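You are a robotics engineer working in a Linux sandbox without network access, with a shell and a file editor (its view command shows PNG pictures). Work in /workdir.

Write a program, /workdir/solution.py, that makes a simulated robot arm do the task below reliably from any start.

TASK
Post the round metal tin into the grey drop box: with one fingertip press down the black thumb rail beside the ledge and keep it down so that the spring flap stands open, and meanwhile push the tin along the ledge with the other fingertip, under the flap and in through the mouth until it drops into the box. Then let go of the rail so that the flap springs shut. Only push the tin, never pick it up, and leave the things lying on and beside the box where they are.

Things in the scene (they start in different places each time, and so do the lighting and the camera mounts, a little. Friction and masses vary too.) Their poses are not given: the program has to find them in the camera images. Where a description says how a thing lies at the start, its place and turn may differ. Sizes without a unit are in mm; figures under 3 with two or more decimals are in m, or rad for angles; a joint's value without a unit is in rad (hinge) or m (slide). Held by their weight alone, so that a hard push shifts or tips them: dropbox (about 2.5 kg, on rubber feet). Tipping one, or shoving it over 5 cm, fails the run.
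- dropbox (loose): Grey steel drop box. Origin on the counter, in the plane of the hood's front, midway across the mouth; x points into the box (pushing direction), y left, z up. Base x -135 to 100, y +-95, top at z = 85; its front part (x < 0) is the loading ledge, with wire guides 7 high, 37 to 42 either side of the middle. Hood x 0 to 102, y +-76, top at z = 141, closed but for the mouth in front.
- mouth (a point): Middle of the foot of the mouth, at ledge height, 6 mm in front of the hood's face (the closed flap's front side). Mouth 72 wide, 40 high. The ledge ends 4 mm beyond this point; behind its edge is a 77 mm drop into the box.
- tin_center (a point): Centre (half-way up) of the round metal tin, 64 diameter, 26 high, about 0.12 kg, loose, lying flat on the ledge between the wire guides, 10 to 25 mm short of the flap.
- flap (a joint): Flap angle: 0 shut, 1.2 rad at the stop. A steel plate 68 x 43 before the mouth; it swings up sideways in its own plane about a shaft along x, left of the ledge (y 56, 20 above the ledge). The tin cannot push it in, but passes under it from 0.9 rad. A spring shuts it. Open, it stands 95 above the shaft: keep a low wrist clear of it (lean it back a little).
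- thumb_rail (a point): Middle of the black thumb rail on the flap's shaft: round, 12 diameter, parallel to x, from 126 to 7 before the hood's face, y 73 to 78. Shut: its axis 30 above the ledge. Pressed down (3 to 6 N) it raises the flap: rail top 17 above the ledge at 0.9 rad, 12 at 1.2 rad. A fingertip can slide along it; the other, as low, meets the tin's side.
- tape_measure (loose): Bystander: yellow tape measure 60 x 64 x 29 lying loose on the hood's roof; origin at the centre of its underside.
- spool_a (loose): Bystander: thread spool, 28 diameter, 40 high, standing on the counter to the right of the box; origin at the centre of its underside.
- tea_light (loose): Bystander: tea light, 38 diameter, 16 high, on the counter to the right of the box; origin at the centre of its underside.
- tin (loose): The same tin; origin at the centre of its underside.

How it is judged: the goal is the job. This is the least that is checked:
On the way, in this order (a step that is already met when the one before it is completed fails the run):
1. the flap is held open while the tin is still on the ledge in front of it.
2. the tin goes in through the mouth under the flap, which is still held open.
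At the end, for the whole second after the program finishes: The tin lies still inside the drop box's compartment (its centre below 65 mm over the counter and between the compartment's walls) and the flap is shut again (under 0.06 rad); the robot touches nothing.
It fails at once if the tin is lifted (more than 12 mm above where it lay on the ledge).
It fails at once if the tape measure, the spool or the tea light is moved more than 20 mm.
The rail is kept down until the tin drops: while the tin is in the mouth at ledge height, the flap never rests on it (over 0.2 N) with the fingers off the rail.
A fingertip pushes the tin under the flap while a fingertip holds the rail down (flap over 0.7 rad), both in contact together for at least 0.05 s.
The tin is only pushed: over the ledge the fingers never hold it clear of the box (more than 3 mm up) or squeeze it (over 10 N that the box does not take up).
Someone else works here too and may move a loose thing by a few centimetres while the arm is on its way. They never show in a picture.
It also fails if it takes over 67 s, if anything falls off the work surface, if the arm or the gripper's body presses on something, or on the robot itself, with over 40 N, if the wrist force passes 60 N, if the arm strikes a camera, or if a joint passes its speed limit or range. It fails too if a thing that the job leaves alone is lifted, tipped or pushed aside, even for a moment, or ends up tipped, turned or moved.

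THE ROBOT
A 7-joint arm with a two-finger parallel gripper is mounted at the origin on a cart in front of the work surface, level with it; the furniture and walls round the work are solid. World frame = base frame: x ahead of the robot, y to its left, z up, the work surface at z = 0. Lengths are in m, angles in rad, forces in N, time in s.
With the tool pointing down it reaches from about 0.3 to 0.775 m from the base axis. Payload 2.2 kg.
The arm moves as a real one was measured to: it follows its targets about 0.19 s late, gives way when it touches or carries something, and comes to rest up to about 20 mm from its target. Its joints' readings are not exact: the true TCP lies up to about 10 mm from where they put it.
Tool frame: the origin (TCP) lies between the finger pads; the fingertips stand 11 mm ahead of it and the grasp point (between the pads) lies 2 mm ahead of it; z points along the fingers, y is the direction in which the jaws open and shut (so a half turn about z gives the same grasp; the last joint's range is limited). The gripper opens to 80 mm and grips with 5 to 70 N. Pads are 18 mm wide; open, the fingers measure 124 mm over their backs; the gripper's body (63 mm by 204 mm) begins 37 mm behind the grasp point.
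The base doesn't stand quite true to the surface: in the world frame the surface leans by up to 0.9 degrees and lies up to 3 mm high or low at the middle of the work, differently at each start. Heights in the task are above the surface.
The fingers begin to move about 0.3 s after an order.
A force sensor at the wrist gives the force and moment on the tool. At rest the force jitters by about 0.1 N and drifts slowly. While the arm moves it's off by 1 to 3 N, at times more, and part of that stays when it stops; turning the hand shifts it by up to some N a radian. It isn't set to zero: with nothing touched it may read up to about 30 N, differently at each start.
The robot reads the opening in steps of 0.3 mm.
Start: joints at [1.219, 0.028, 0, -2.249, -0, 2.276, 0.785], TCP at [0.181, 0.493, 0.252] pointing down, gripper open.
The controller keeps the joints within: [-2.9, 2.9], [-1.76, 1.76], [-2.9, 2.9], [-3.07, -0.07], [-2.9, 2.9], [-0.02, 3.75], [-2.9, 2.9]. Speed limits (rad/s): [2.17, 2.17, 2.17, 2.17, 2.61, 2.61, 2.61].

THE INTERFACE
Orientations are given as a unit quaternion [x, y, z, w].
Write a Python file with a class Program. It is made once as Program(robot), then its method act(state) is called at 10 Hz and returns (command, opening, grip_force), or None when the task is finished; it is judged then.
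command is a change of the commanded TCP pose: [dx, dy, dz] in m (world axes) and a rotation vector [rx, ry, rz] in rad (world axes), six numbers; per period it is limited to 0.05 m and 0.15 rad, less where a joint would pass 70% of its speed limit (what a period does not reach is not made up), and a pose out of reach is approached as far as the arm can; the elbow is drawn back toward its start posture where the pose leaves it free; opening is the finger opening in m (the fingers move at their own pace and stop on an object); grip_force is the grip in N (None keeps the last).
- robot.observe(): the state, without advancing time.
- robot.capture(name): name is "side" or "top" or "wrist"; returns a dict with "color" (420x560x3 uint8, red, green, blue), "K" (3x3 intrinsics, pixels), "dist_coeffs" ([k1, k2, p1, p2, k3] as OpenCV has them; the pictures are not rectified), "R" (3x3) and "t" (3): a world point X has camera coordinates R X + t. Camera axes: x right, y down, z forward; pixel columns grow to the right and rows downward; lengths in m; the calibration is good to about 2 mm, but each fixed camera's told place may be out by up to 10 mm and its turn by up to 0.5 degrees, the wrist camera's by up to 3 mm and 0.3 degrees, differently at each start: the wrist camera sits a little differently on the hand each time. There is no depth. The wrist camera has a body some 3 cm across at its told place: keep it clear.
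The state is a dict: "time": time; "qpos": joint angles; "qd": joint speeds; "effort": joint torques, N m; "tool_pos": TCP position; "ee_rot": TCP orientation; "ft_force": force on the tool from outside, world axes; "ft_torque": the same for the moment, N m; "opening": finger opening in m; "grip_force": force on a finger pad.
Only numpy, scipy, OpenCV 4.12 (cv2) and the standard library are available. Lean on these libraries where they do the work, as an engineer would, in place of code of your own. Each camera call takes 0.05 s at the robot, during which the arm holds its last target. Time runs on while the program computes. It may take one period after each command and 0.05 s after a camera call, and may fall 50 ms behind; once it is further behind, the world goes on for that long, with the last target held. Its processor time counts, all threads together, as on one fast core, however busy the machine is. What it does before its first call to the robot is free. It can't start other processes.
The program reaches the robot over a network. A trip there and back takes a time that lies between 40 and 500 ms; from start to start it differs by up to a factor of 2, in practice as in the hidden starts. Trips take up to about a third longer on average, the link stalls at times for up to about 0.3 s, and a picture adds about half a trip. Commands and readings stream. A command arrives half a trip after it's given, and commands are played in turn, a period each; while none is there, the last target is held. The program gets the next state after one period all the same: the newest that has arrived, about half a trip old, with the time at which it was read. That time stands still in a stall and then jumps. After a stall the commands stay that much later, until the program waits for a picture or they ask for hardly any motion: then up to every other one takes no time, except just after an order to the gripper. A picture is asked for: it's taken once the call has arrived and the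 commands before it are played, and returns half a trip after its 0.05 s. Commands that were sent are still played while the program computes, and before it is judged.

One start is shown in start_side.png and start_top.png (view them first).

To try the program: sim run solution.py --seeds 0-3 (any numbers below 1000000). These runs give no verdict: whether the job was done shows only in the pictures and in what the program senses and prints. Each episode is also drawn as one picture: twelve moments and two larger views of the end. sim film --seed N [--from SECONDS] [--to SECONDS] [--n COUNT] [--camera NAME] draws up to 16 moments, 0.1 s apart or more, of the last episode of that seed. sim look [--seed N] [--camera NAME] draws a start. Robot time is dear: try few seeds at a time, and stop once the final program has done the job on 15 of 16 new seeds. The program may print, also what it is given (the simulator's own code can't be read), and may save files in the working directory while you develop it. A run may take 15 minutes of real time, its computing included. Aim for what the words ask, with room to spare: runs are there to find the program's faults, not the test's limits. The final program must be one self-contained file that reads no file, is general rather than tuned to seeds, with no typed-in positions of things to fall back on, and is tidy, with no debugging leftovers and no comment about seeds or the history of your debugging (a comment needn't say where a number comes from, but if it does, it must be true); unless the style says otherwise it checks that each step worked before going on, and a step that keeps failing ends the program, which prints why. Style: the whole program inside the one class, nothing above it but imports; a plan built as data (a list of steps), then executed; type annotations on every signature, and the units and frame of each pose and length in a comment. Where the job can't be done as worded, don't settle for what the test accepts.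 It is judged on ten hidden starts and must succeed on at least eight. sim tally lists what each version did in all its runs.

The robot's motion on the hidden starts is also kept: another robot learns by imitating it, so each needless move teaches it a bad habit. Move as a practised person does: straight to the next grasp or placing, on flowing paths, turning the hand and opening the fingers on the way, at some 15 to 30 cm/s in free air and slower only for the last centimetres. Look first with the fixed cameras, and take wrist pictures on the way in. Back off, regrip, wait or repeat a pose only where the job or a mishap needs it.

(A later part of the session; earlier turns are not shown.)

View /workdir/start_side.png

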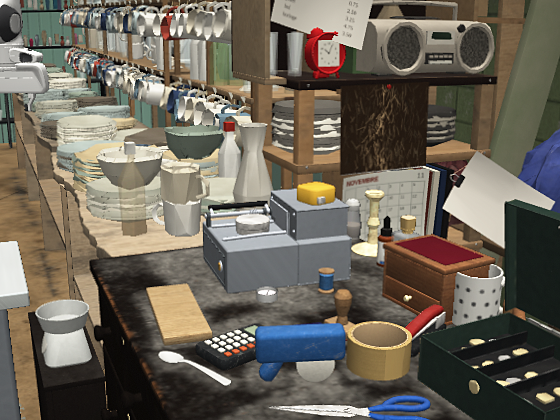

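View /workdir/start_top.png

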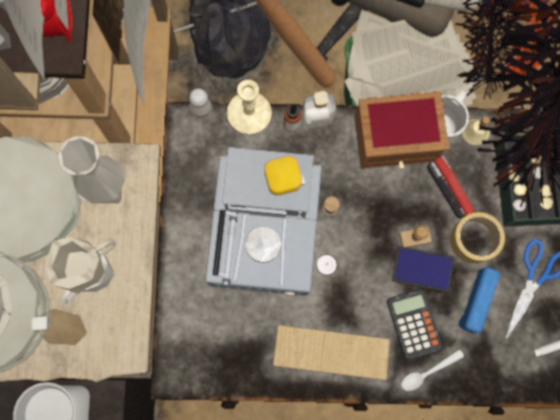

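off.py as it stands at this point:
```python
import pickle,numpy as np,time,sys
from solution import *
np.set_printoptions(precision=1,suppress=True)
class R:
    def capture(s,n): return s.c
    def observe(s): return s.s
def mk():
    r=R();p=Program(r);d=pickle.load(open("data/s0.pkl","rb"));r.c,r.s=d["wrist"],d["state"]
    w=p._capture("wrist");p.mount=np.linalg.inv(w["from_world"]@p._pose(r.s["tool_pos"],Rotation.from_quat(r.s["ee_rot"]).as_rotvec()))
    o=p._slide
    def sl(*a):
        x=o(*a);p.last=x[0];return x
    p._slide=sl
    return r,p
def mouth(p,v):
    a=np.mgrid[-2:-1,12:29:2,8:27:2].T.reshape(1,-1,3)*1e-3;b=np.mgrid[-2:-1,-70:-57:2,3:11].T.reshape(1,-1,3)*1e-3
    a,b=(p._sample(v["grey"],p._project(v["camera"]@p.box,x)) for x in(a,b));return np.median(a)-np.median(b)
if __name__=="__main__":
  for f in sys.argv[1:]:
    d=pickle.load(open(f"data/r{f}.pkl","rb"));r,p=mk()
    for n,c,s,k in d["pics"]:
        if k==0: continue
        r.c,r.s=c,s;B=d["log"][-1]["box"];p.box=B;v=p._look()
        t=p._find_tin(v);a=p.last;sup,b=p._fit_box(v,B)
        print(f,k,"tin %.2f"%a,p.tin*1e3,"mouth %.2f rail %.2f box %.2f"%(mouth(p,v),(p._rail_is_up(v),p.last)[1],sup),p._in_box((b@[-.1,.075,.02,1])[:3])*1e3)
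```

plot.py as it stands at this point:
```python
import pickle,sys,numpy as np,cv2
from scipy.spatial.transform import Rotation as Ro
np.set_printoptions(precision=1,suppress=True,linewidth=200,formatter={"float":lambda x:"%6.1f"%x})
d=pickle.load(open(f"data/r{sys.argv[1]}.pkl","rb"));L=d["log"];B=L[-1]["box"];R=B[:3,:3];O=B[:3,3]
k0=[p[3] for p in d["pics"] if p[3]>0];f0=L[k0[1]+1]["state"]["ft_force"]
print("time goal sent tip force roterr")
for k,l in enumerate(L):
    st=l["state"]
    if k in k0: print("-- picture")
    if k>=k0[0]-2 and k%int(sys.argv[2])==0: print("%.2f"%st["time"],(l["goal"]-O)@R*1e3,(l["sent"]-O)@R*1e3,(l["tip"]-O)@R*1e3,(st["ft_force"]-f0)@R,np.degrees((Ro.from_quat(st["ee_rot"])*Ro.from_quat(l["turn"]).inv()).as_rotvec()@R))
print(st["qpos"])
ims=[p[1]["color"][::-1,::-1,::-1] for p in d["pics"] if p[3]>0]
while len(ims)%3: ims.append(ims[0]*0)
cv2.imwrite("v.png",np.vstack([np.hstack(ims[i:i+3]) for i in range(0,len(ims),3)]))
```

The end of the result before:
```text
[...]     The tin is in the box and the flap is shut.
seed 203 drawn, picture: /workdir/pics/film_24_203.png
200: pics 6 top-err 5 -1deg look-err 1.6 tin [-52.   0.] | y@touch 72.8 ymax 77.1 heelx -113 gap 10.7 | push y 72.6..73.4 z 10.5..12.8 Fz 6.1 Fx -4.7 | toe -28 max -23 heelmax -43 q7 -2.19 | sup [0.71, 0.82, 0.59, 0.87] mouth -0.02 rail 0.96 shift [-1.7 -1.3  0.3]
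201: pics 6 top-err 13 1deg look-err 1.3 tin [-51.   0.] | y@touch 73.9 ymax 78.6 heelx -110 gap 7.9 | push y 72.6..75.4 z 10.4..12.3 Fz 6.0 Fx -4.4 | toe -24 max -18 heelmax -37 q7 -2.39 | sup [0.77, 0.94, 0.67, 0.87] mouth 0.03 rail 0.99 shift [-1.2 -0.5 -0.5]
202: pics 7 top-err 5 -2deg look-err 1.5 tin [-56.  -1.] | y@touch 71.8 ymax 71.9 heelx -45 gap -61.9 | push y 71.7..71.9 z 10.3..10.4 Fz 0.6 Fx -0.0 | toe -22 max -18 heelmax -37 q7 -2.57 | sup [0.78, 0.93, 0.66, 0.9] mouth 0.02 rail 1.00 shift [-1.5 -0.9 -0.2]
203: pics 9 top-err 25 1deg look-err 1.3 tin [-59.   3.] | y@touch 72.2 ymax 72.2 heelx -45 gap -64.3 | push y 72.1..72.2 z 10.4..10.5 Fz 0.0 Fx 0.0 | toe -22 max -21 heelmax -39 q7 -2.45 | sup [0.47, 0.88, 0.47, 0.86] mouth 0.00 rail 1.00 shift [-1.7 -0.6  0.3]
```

```bash
cd /workdir; python3 off.py 202 203; python3 plot.py 202 1 | tail -50;python3 plot.py 202 100 >/dev/null; cp v.png v2.png; python3 plot.py 203 1 | head -60
```

View /workdir/v.png

View /workdir/v2.png

```text
202 34 tin 0.78 [-56.  -1.] mouth 0.14 rail 1.00 box 0.93 [-99.7  74.2  18.9]
202 42 tin 0.66 [-56.  -1.] mouth -0.30 rail 0.96 box 0.90 [-100.   75.   20.]
202 96 tin 0.37 [-56.  -1.] mouth 0.50 rail 0.01 box 0.27 [-100.5   73.2   17.2]
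202 103 tin 0.26 [-56.  -1.] mouth 0.02 rail 0.04 box 0.26 [-98.   72.8  17.3]
202 114 tin 0.29 [-56.  -1.] mouth 0.14 rail 1.00 box 0.76 [-101.4   74.1   20.1]
203 34 tin 0.47 [-56.   0.] mouth 0.24 rail 1.00 box 0.88 [-99.3  74.5  19.5]
203 43 tin 0.46 [-42.   5.] mouth -0.18 rail 0.88 box 0.86 [-99.9  75.2  20.2]
203 50 tin 0.54 [-57.   1.] mouth 0.26 rail 1.00 box 0.93 [-100.    74.3   20.9]
203 58 tin 0.45 [-59.   3.] mouth -0.15 rail 0.94 box 0.90 [-100.   75.   20.]
203 110 tin 0.33 [-59.   3.] mouth 0.37 rail 0.02 box 0.36 [-101.5   74.2   16.9]
203 117 tin 0.28 [-59.   3.] mouth 0.00 rail 0.08 box 0.24 [-101.4   72.2   18.7]
203 128 tin 0.24 [-59.   3.] mouth 0.26 rail 1.00 box 0.74 [-101.6   74.4   20.5]
9.82 [ -70.6   72.5    3.2] [ -67.9   70.6    6.3] [-108.5   72.9   12.1] [  -2.3   -0.0    3.3] [   0.6    7.5   -0.9]
9.91 [ -65.0   72.5    3.2] [ -62.2   70.6    6.3] [-106.5   73.0   12.1] [  -4.0   -0.3    4.6] [   0.6    7.8   -0.9]
10.02 [ -59.3   72.5    3.2] [ -56.6   70.6    6.2] [-103.3   73.2   11.9] [  -2.2   -0.1    2.6] [   0.6    7.9   -1.0]
10.10 [ -53.7   72.5    3.1] [ -50.9   70.6    6.2] [-100.2   73.2   11.8] [  -5.8    0.6    6.8] [   0.5    8.1   -1.1]
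10.21 [ -48.3   72.5    3.1] [ -45.6   70.5    6.1] [ -95.2   73.3   11.8] [  -3.1    0.2    3.3] [   0.5    8.1   -1.1]
10.32 [ -44.0   72.5    3.0] [ -41.2   70.5    6.1] [ -89.5   73.4   11.8] [  -3.3   -0.7    2.2] [   0.5    7.8   -1.2]
10.41 [ -41.1   72.5    3.0] [ -38.4   70.5    6.1] [ -84.7   73.4   11.5] [  -2.9    0.1    3.4] [   0.5    7.5   -1.2]
10.52 [ -39.8   72.5    3.0] [ -37.1   70.5    6.1] [ -79.4   72.8   11.4] [  -4.4   -0.2    3.7] [   0.4    6.8   -1.1]
10.61 [ -39.5   72.5    3.0] [ -36.8   70.5    6.1] [ -74.7   72.6   11.3] [  -2.7    0.7    2.9] [   0.4    6.1   -1.0]
10.72 [ -39.5   72.5    3.0] [ -36.8   70.5    6.1] [ -68.6   72.8   11.1] [  -4.5    0.1    3.4] [   0.3    5.1   -0.9]
10.82 [ -39.5   72.5    3.0] [ -36.8   70.5    6.1] [ -63.5   72.6   11.0] [  -4.7   -0.2    3.4] [   0.3    4.3   -0.8]
10.91 [ -39.5   72.5    3.0] [ -36.8   70.5    6.1] [ -59.1   72.4   10.9] [  -4.6   -0.6    3.9] [   0.3    3.6   -0.7]
11.02 [ -39.5   72.5    3.0] [ -36.8   70.5    6.1] [ -54.7   72.1   10.7] [  -4.2   -0.2    3.5] [   0.2    2.9   -0.7]
11.11 [ -39.5   72.5    3.0] [ -36.8   70.5    6.1] [ -52.0   71.9   10.5] [  -2.8    1.0    2.7] [   0.2    2.5   -0.7]
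11.19 [ -39.5   72.5    3.0] [ -36.8   70.5    6.1] [ -50.0   72.2   10.3] [  -4.7   -0.7    4.5] [   0.3    2.3   -0.6]
11.31 [ -39.5   72.5    3.0] [ -36.8   70.5    6.1] [ -49.6   72.1   10.4] [  -5.9   -0.3    4.8] [   0.3    2.3   -0.6]
11.42 [ -39.5   72.5    3.0] [ -36.8   70.5    6.1] [ -49.6   72.0   10.4] [  -5.8   -0.5    4.7] [   0.3    2.3   -0.6]
11.51 [ -39.5   72.5    3.0] [ -36.8   70.5    6.1] [ -49.5   72.1   10.4] [  -5.1   -0.3    4.2] [   0.4    2.2   -0.6]
11.61 [ -39.0   72.5    3.0] [ -36.3   70.5    6.1] [ -49.5   72.0   10.5] [  -5.3   -0.4    4.1] [   0.4    2.2   -0.7]
11.72 [ -38.5   72.5    3.0] [ -35.8   70.5    6.1] [ -49.5   72.1   10.5] [  -4.9   -0.3    4.2] [   0.4    2.2   -0.7]
11.82 [ -38.0   72.5    3.0] [ -35.3   70.5    6.1] [ -49.5   72.1   10.5] [  -5.3   -0.7    4.2] [   0.4    2.2   -0.7]
11.91 [ -37.5   72.5    3.0] [ -34.8   70.5    6.1] [ -49.5   72.1   10.5] [  -5.1   -0.5    4.2] [   0.4    2.2   -0.7]
12.02 [ -37.0   72.5    3.0] [ -34.3   70.5    6.1] [ -49.6   72.1   10.5] [  -4.8   -0.5    4.1] [   0.4    2.2   -0.6]
12.10 [ -36.5   72.5    3.0] [ -33.8   70.5    6.1] [ -49.6   72.1   10.5] [  -4.8   -0.7    4.2] [   0.4    2.2   -0.6]
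12.21 [ -36.0   72.5    3.0] [ -33.3   70.5    6.1] [ -49.5   72.0   10.5] [  -5.1   -0.1    4.3] [   0.4    2.2   -0.5]
12.31 [ -35.5   72.5    3.0] [ -32.8   70.5    6.1] [ -49.2   72.0   10.5] [  -4.5   -0.2    4.1] [   0.4    2.2   -0.5]
12.41 [ -35.0   72.5    3.0] [ -32.3   70.5    6.1] [ -48.5   72.0   10.6] [  -4.3   -0.2    3.8] [   0.4    2.2   -0.4]
-- picture
12.51 [ -35.0   72.5    3.0] [ -32.2   70.5    6.1] [ -44.7   71.8   10.4] [  -4.2   -0.2    4.0] [   0.4    2.1   -0.4]
13.26 [ -34.6   72.5    3.0] [ -31.9   70.5    6.1] [ -44.6   71.8   10.4] [  -4.9    0.3    4.1] [   0.3    1.9   -0.2]
13.35 [ -34.0   72.5    3.0] [ -31.2   70.5    6.1] [ -44.6   71.9   10.4] [  -4.7    0.4    4.0] [   0.3    1.9   -0.2]
13.46 [ -33.1   72.5    3.0] [ -30.4   70.5    6.1] [ -44.7   71.8   10.4] [  -4.9    0.1    4.3] [   0.3    1.9   -0.2]
13.55 [ -32.5   72.5    3.0] [ -29.7   70.5    6.1] [ -44.6   71.8   10.4] [  -4.6    0.2    4.0] [   0.3    1.9   -0.2]
13.66 [ -32.1   72.5    3.0] [ -29.4   70.5    6.1] [ -44.7   71.9   10.4] [  -4.6    0.2    4.2] [   0.3    1.9   -0.2]
13.74 [ -32.0   72.5    3.0] [ -29.3   70.5    6.1] [ -44.6   71.8   10.4] [  -4.9    0.1    4.1] [   0.3    1.9   -0.2]
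-- picture
13.85 [ -40.8   72.5    3.7] [ -38.1   70.5    6.8] [ -40.8   71.7   10.3] [  -4.8    0.4    4.1] [   0.2    1.9   -0.1]
14.59 [ -40.8   72.5    6.9] [ -38.1   70.4    9.9] [ -40.8   71.7   10.3] [  -4.5   -0.0    4.1] [   0.2    1.6    0.0]
14.69 [ -40.9   72.4   13.7] [ -38.1   70.3   16.8] [ -40.8   71.7   10.3] [  -4.4   -0.2    4.5] [   0.2    1.6    0.0]
14.80 [ -41.3   72.3   24.3] [ -38.5   70.2   27.3] [ -40.8   71.7   10.3] [  -4.5   -0.4    4.7] [   0.2    1.6    0.0]
14.90 [ -42.4   72.1   37.2] [ -39.7   70.1   40.2] [ -40.8   71.7   10.3] [  -4.3   -0.2    4.6] [   0.2    1.6    0.0]
14.99 [ -44.8   72.1   50.6] [ -42.0   70.0   53.7] [ -40.8   71.7   10.3] [  -4.4   -0.2    4.5] [   0.2    1.6    0.0]
15.08 [ -49.0   72.1   62.9] [ -46.2   70.0   65.9] [ -40.9   71.6   10.3] [  -4.2   -0.0    4.3] [   0.2    1.6    0.0]
15.19 [ -55.2   72.2   71.3] [ -52.4   70.2   74.4] [ -40.9   71.6   10.3] [  -4.2    0.3    3.9] [   0.3    1.6    0.0]
15.30 [ -61.2   72.4   74.5] [ -58.4   70.3   77.6] [ -40.7   71.6   10.8] [  -0.3    0.9    2.0] [   0.3    1.6    0.0]
15.39 [ -64.3   72.5   75.0] [ -61.5   70.4   78.0] [ -39.5   72.5   13.9] [  -2.4    0.8    1.2] [   0.3    1.3    0.1]
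15.48 [ -65.0   72.5   75.0] [ -62.2   70.5   78.1] [ -37.0   72.5   20.8] [  -1.1   -0.0    0.6] [   0.2    0.7    0.1]
-- picture
15.60 [ -65.0   72.5   75.0] [ -62.2   70.5   78.1] [ -54.7   70.2   71.5] [   0.5   -0.7   -0.4] [   0.1   -0.0    0.1]
[  -0.3    0.5    0.0   -2.0    0.1    2.8   -2.6]
time goal sent tip force roterr
4.53 [-131.9   92.7   91.7] [-131.9   92.7   91.7] [-141.7  215.0  136.8] [   1.1   -0.6    0.0] [  -0.4    2.1  -14.4]
4.62 [-131.9   91.2   91.1] [-131.9   91.2   91.1] [-138.3  187.2  127.6] [   1.2    0.1   -0.6] [  -0.4    2.1  -11.5]
-- picture
4.72 [-134.7   87.3   90.1] [-131.3   90.8   91.1] [-135.3   87.8   90.1] [   0.4   -0.3   -0.6] [  -0.4    1.9   -8.4]
5.47 [-132.0   85.6   89.8] [-128.6   89.0   90.8] [-135.3   91.3   90.1] [   1.0    0.6   -0.2] [  -0.5    1.9   -0.4]
5.58 [-126.4   81.7   88.2] [-123.0   85.2   89.1] [-135.3   91.5   90.1] [   0.7    0.1   -0.4] [  -0.3    1.9   -0.2]
5.67 [-119.1   76.8   82.1] [-115.6   80.2   83.0] [-135.3   91.5   90.1] [   0.9    0.3   -0.5] [  -0.0    2.0    0.2]
5.78 [-114.1   73.5   71.2] [-110.7   76.9   72.1] [-135.3   91.5   90.1] [   0.6   -0.0   -0.4] [   0.3    2.2    0.6]
5.88 [-112.3   72.4   60.6] [-108.9   75.8   61.5] [-135.2   91.5   90.0] [   0.5    0.1   -0.1] [   0.6    2.2    1.0]
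5.97 [-112.0   72.2   53.6] [-108.6   75.6   54.5] [-135.0   91.4   89.8] [   0.6    0.6   -0.2] [   0.9    2.3    1.2]
6.08 [-112.0   72.2   50.3] [-108.6   75.6   51.3] [-134.3   90.1   89.7] [   0.5    1.0   -0.1] [   1.1    2.2    1.2]
6.17 [-112.0   72.2   49.6] [-108.6   75.6   50.6] [-131.4   86.7   88.9] [   0.7    0.7    0.4] [   1.1    2.0    0.9]
-- picture
6.28 [-117.7   76.3   48.2] [-108.6   75.6   51.9] [-117.7   76.3   46.9] [   0.4    0.2    0.8] [   0.9    1.7    0.4]
6.93 [-117.6   76.2   53.8] [-108.5   75.5   57.5] [-116.4   76.0   47.8] [   0.0    0.0    0.0] [  -0.2    1.8    0.1]
7.03 [-117.5   75.9   64.8] [-108.4   75.2   68.4] [-115.9   75.8   48.2] [   0.4    0.1   -0.4] [  -0.3    1.8   -0.2]
7.13 [-117.7   75.3   78.1] [-108.5   74.6   81.8] [-115.8   75.8   48.3] [   0.5    0.1   -0.4] [  -0.4    1.9   -0.6]
7.22 [-118.2   74.4   89.0] [-109.0   73.7   92.7] [-115.8   75.9   48.3] [   0.4   -0.2   -0.6] [  -0.5    2.0   -0.8]
7.33 [-119.1   73.3   94.4] [-110.0   72.6   98.1] [-115.6   76.1   48.4] [   0.1    0.3   -0.5] [  -0.5    2.0   -1.0]
7.43 [-119.8   72.6   95.2] [-110.7   71.9   98.9] [-114.6   76.4   49.1] [  -0.0    0.1   -0.9] [  -0.4    1.9   -1.0]
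-- picture
7.52 [-106.8   72.3   93.7] [-111.4   71.7   98.7] [-106.0   72.4   93.9] [   0.1   -0.3   -0.5] [  -0.3    1.6   -0.9]
8.21 [-108.8   71.8   91.1] [-113.4   71.3   96.1] [-106.1   72.3   94.1] [   1.1   -0.1   -1.0] [   0.1   -0.1    0.1]
8.31 [-110.6   71.6   83.9] [-115.3   71.1   88.9] [-106.2   72.7   94.0] [   1.0   -0.2   -0.2] [   0.2   -0.1    0.6]
8.41 [-111.9   71.5   73.3] [-116.5   71.0   78.3] [-106.2   72.9   94.0] [   1.0    0.1    0.1] [   0.2   -0.2    1.3]
8.51 [-112.5   71.6   62.6] [-117.2   71.1   67.6] [-106.2   72.9   94.0] [   0.7   -0.0   -0.1] [   0.2   -0.2    1.9]
8.61 [-112.7   71.7   55.2] [-117.4   71.2   60.2] [-106.2   72.9   94.0] [   0.9   -0.3   -0.0] [   0.2   -0.2    2.4]
8.71 [-112.8   71.8   51.8] [-117.5   71.3   56.8] [-106.5   72.8   93.7] [   1.0   -0.3    0.0] [   0.2   -0.2    2.7]
8.81 [-112.8   71.8   51.0] [-117.5   71.3   56.0] [-108.1   72.4   92.1] [   0.5    0.2    0.3] [   0.3    0.0    2.7]
-- picture
8.91 [-120.5   72.0   54.1] [-117.2   71.3   56.0] [-120.8   72.0   54.1] [   0.6    0.2   -0.0] [   0.4    0.6    2.6]
9.55 [-119.4   72.0   53.7] [-116.2   71.2   55.6] [-120.7   71.9   54.0] [   0.8    0.0    0.2] [   0.4    1.8    0.8]
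9.65 [-117.7   71.9   52.1] [-114.4   71.2   54.0] [-120.6   71.8   54.0] [   0.8    0.0   -0.1] [   0.4    1.8    0.8]
9.75 [-116.1   71.9   48.7] [-112.9   71.1   50.6] [-120.6   71.7   54.0] [   0.5   -0.3   -0.1] [   0.4    1.8    0.9]
9.84 [-115.0   71.9   44.2] [-111.7   71.1   46.1] [-120.6   71.8   54.0] [   0.8   -0.2   -0.1] [   0.4    1.8    0.9]
9.95 [-114.2   71.9   39.4] [-110.9   71.2   41.3] [-120.6   71.9   54.0] [   0.8    0.1   -0.5] [   0.4    1.8    1.0]
10.05 [-113.7   72.0   34.6] [-110.4   71.2   36.5] [-120.6   72.0   53.9] [   0.6   -0.3   -0.2] [   0.4    1.8    1.1]
10.14 [-113.3   72.1   29.7] [-110.1   71.3   31.6] [-120.4   72.1   53.8] [   0.7   -0.5   -0.4] [   0.5    1.8    1.1]
10.25 [-113.1   72.1   24.9] [-109.8   71.4   26.8] [-120.1   72.2   53.4] [   0.8   -0.3    0.1] [   0.5    1.8    1.1]
10.35 [-113.0   72.2   20.0] [-109.7   71.5   21.9] [-119.8   72.1   51.5] [   1.0   -0.6   -0.1] [   0.5    1.7    1.2]
10.45 [-112.9   72.3   15.2] [-109.6   71.5   17.1] [-119.5   72.1   47.7] [   0.3   -0.3    0.1] [   0.5    1.7    1.2]
10.55 [-112.9   72.4   10.6] [-109.6   71.6   12.5] [-119.3   72.1   42.7] [   0.6    0.3   -0.3] [   0.5    1.7    1.2]
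10.65 [-112.9   72.4    6.8] [-109.6   71.7    8.7] [-119.3   72.2   37.1] [   0.2   -0.4   -0.9] [   0.5    1.7    1.1]
10.74 [-112.9   72.5    4.4] [-109.7   71.7    6.3] [-119.2   74.3   33.8] [  -0.1    0.5    2.2] [   0.6    1.7    1.2]
10.85 [-113.0   72.5    3.3] [-109.7   71.7    5.2] [-119.1   75.7   30.6] [  -0.9    2.0    3.0] [   0.6    1.7    1.3]
10.95 [-113.0   72.5    3.0] [-109.7   71.7    4.9] [-119.1   77.0   27.2] [  -1.6    2.5    3.3] [   0.6    1.7    1.2]
11.05 [-113.0   72.5    3.0] [-109.7   71.7    4.9] [-118.8   77.3   23.0] [  -0.5    1.7    3.8] [   0.6    1.6    1.1]
11.14 [-113.0   72.5    3.0] [-109.7   71.7    4.9] [-118.5   76.6   18.8] [   1.1    0.2    1.7] [   0.6    1.5    1.0]
11.25 [-112.7   72.5    3.1] [-109.4   71.7    5.1] [-118.0   75.1   14.4] [   0.4    0.5    3.5] [   0.5    1.4    0.9]
11.35 [-111.4   72.5    3.3] [-108.2   71.7    5.2] [-117.6   73.7   11.9] [  -0.7    0.1    4.3] [   0.5    1.6    0.8]
11.45 [-108.6   72.5    3.5] [-105.3   71.7    5.4] [-117.4   72.6   10.8] [   0.2   -0.2    2.0] [   0.5    2.1    0.6]
11.55 [-104.3   72.5    3.6] [-101.0   71.7    5.5] [-116.9   72.6   11.0] [   0.4    0.3    1.9] [   0.5    2.8    0.4]
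11.65 [ -98.9   72.5    3.6] [ -95.6   71.7    5.6] [-116.6   72.6   11.1] [   0.6    0.0    1.8] [   0.5    3.6    0.1]
11.75 [ -93.2   72.5    3.7] [ -90.0   71.7    5.6] [-116.4   72.6   11.2] [   0.6    0.2    1.6] [   0.5    4.5   -0.1]
11.85 [ -87.6   72.5    3.6] [ -84.3   71.7    5.5] [-116.1   72.7   11.3] [  -0.4    0.2    3.5] [   0.5    5.4   -0.4]
11.95 [ -81.9   72.5    3.6] [ -78.7   71.7    5.5] [-115.5   72.8   11.5] [  -1.8   -0.2    3.3] [   0.5    6.1   -0.6]
12.05 [ -76.3   72.5    3.5] [ -73.0   71.7    5.5] [-114.1   73.0   11.5] [  -1.0   -0.2    1.2] [   0.5    6.7   -0.7]
12.15 [ -70.6   72.5    3.5] [ -67.4   71.7    5.4] [-111.4   73.1   11.5] [   0.1    0.1    1.2] [   0.5    7.1   -0.9]
12.25 [ -65.0   72.5    3.4] [ -61.7   71.7    5.3] [-107.2   73.3   11.6] [  -4.4    0.0    4.1] [   0.5    7.2   -1.0]
Exception ignored on flushing sys.stdout:
BrokenPipeError: [Errno 32] Broken pipe
```

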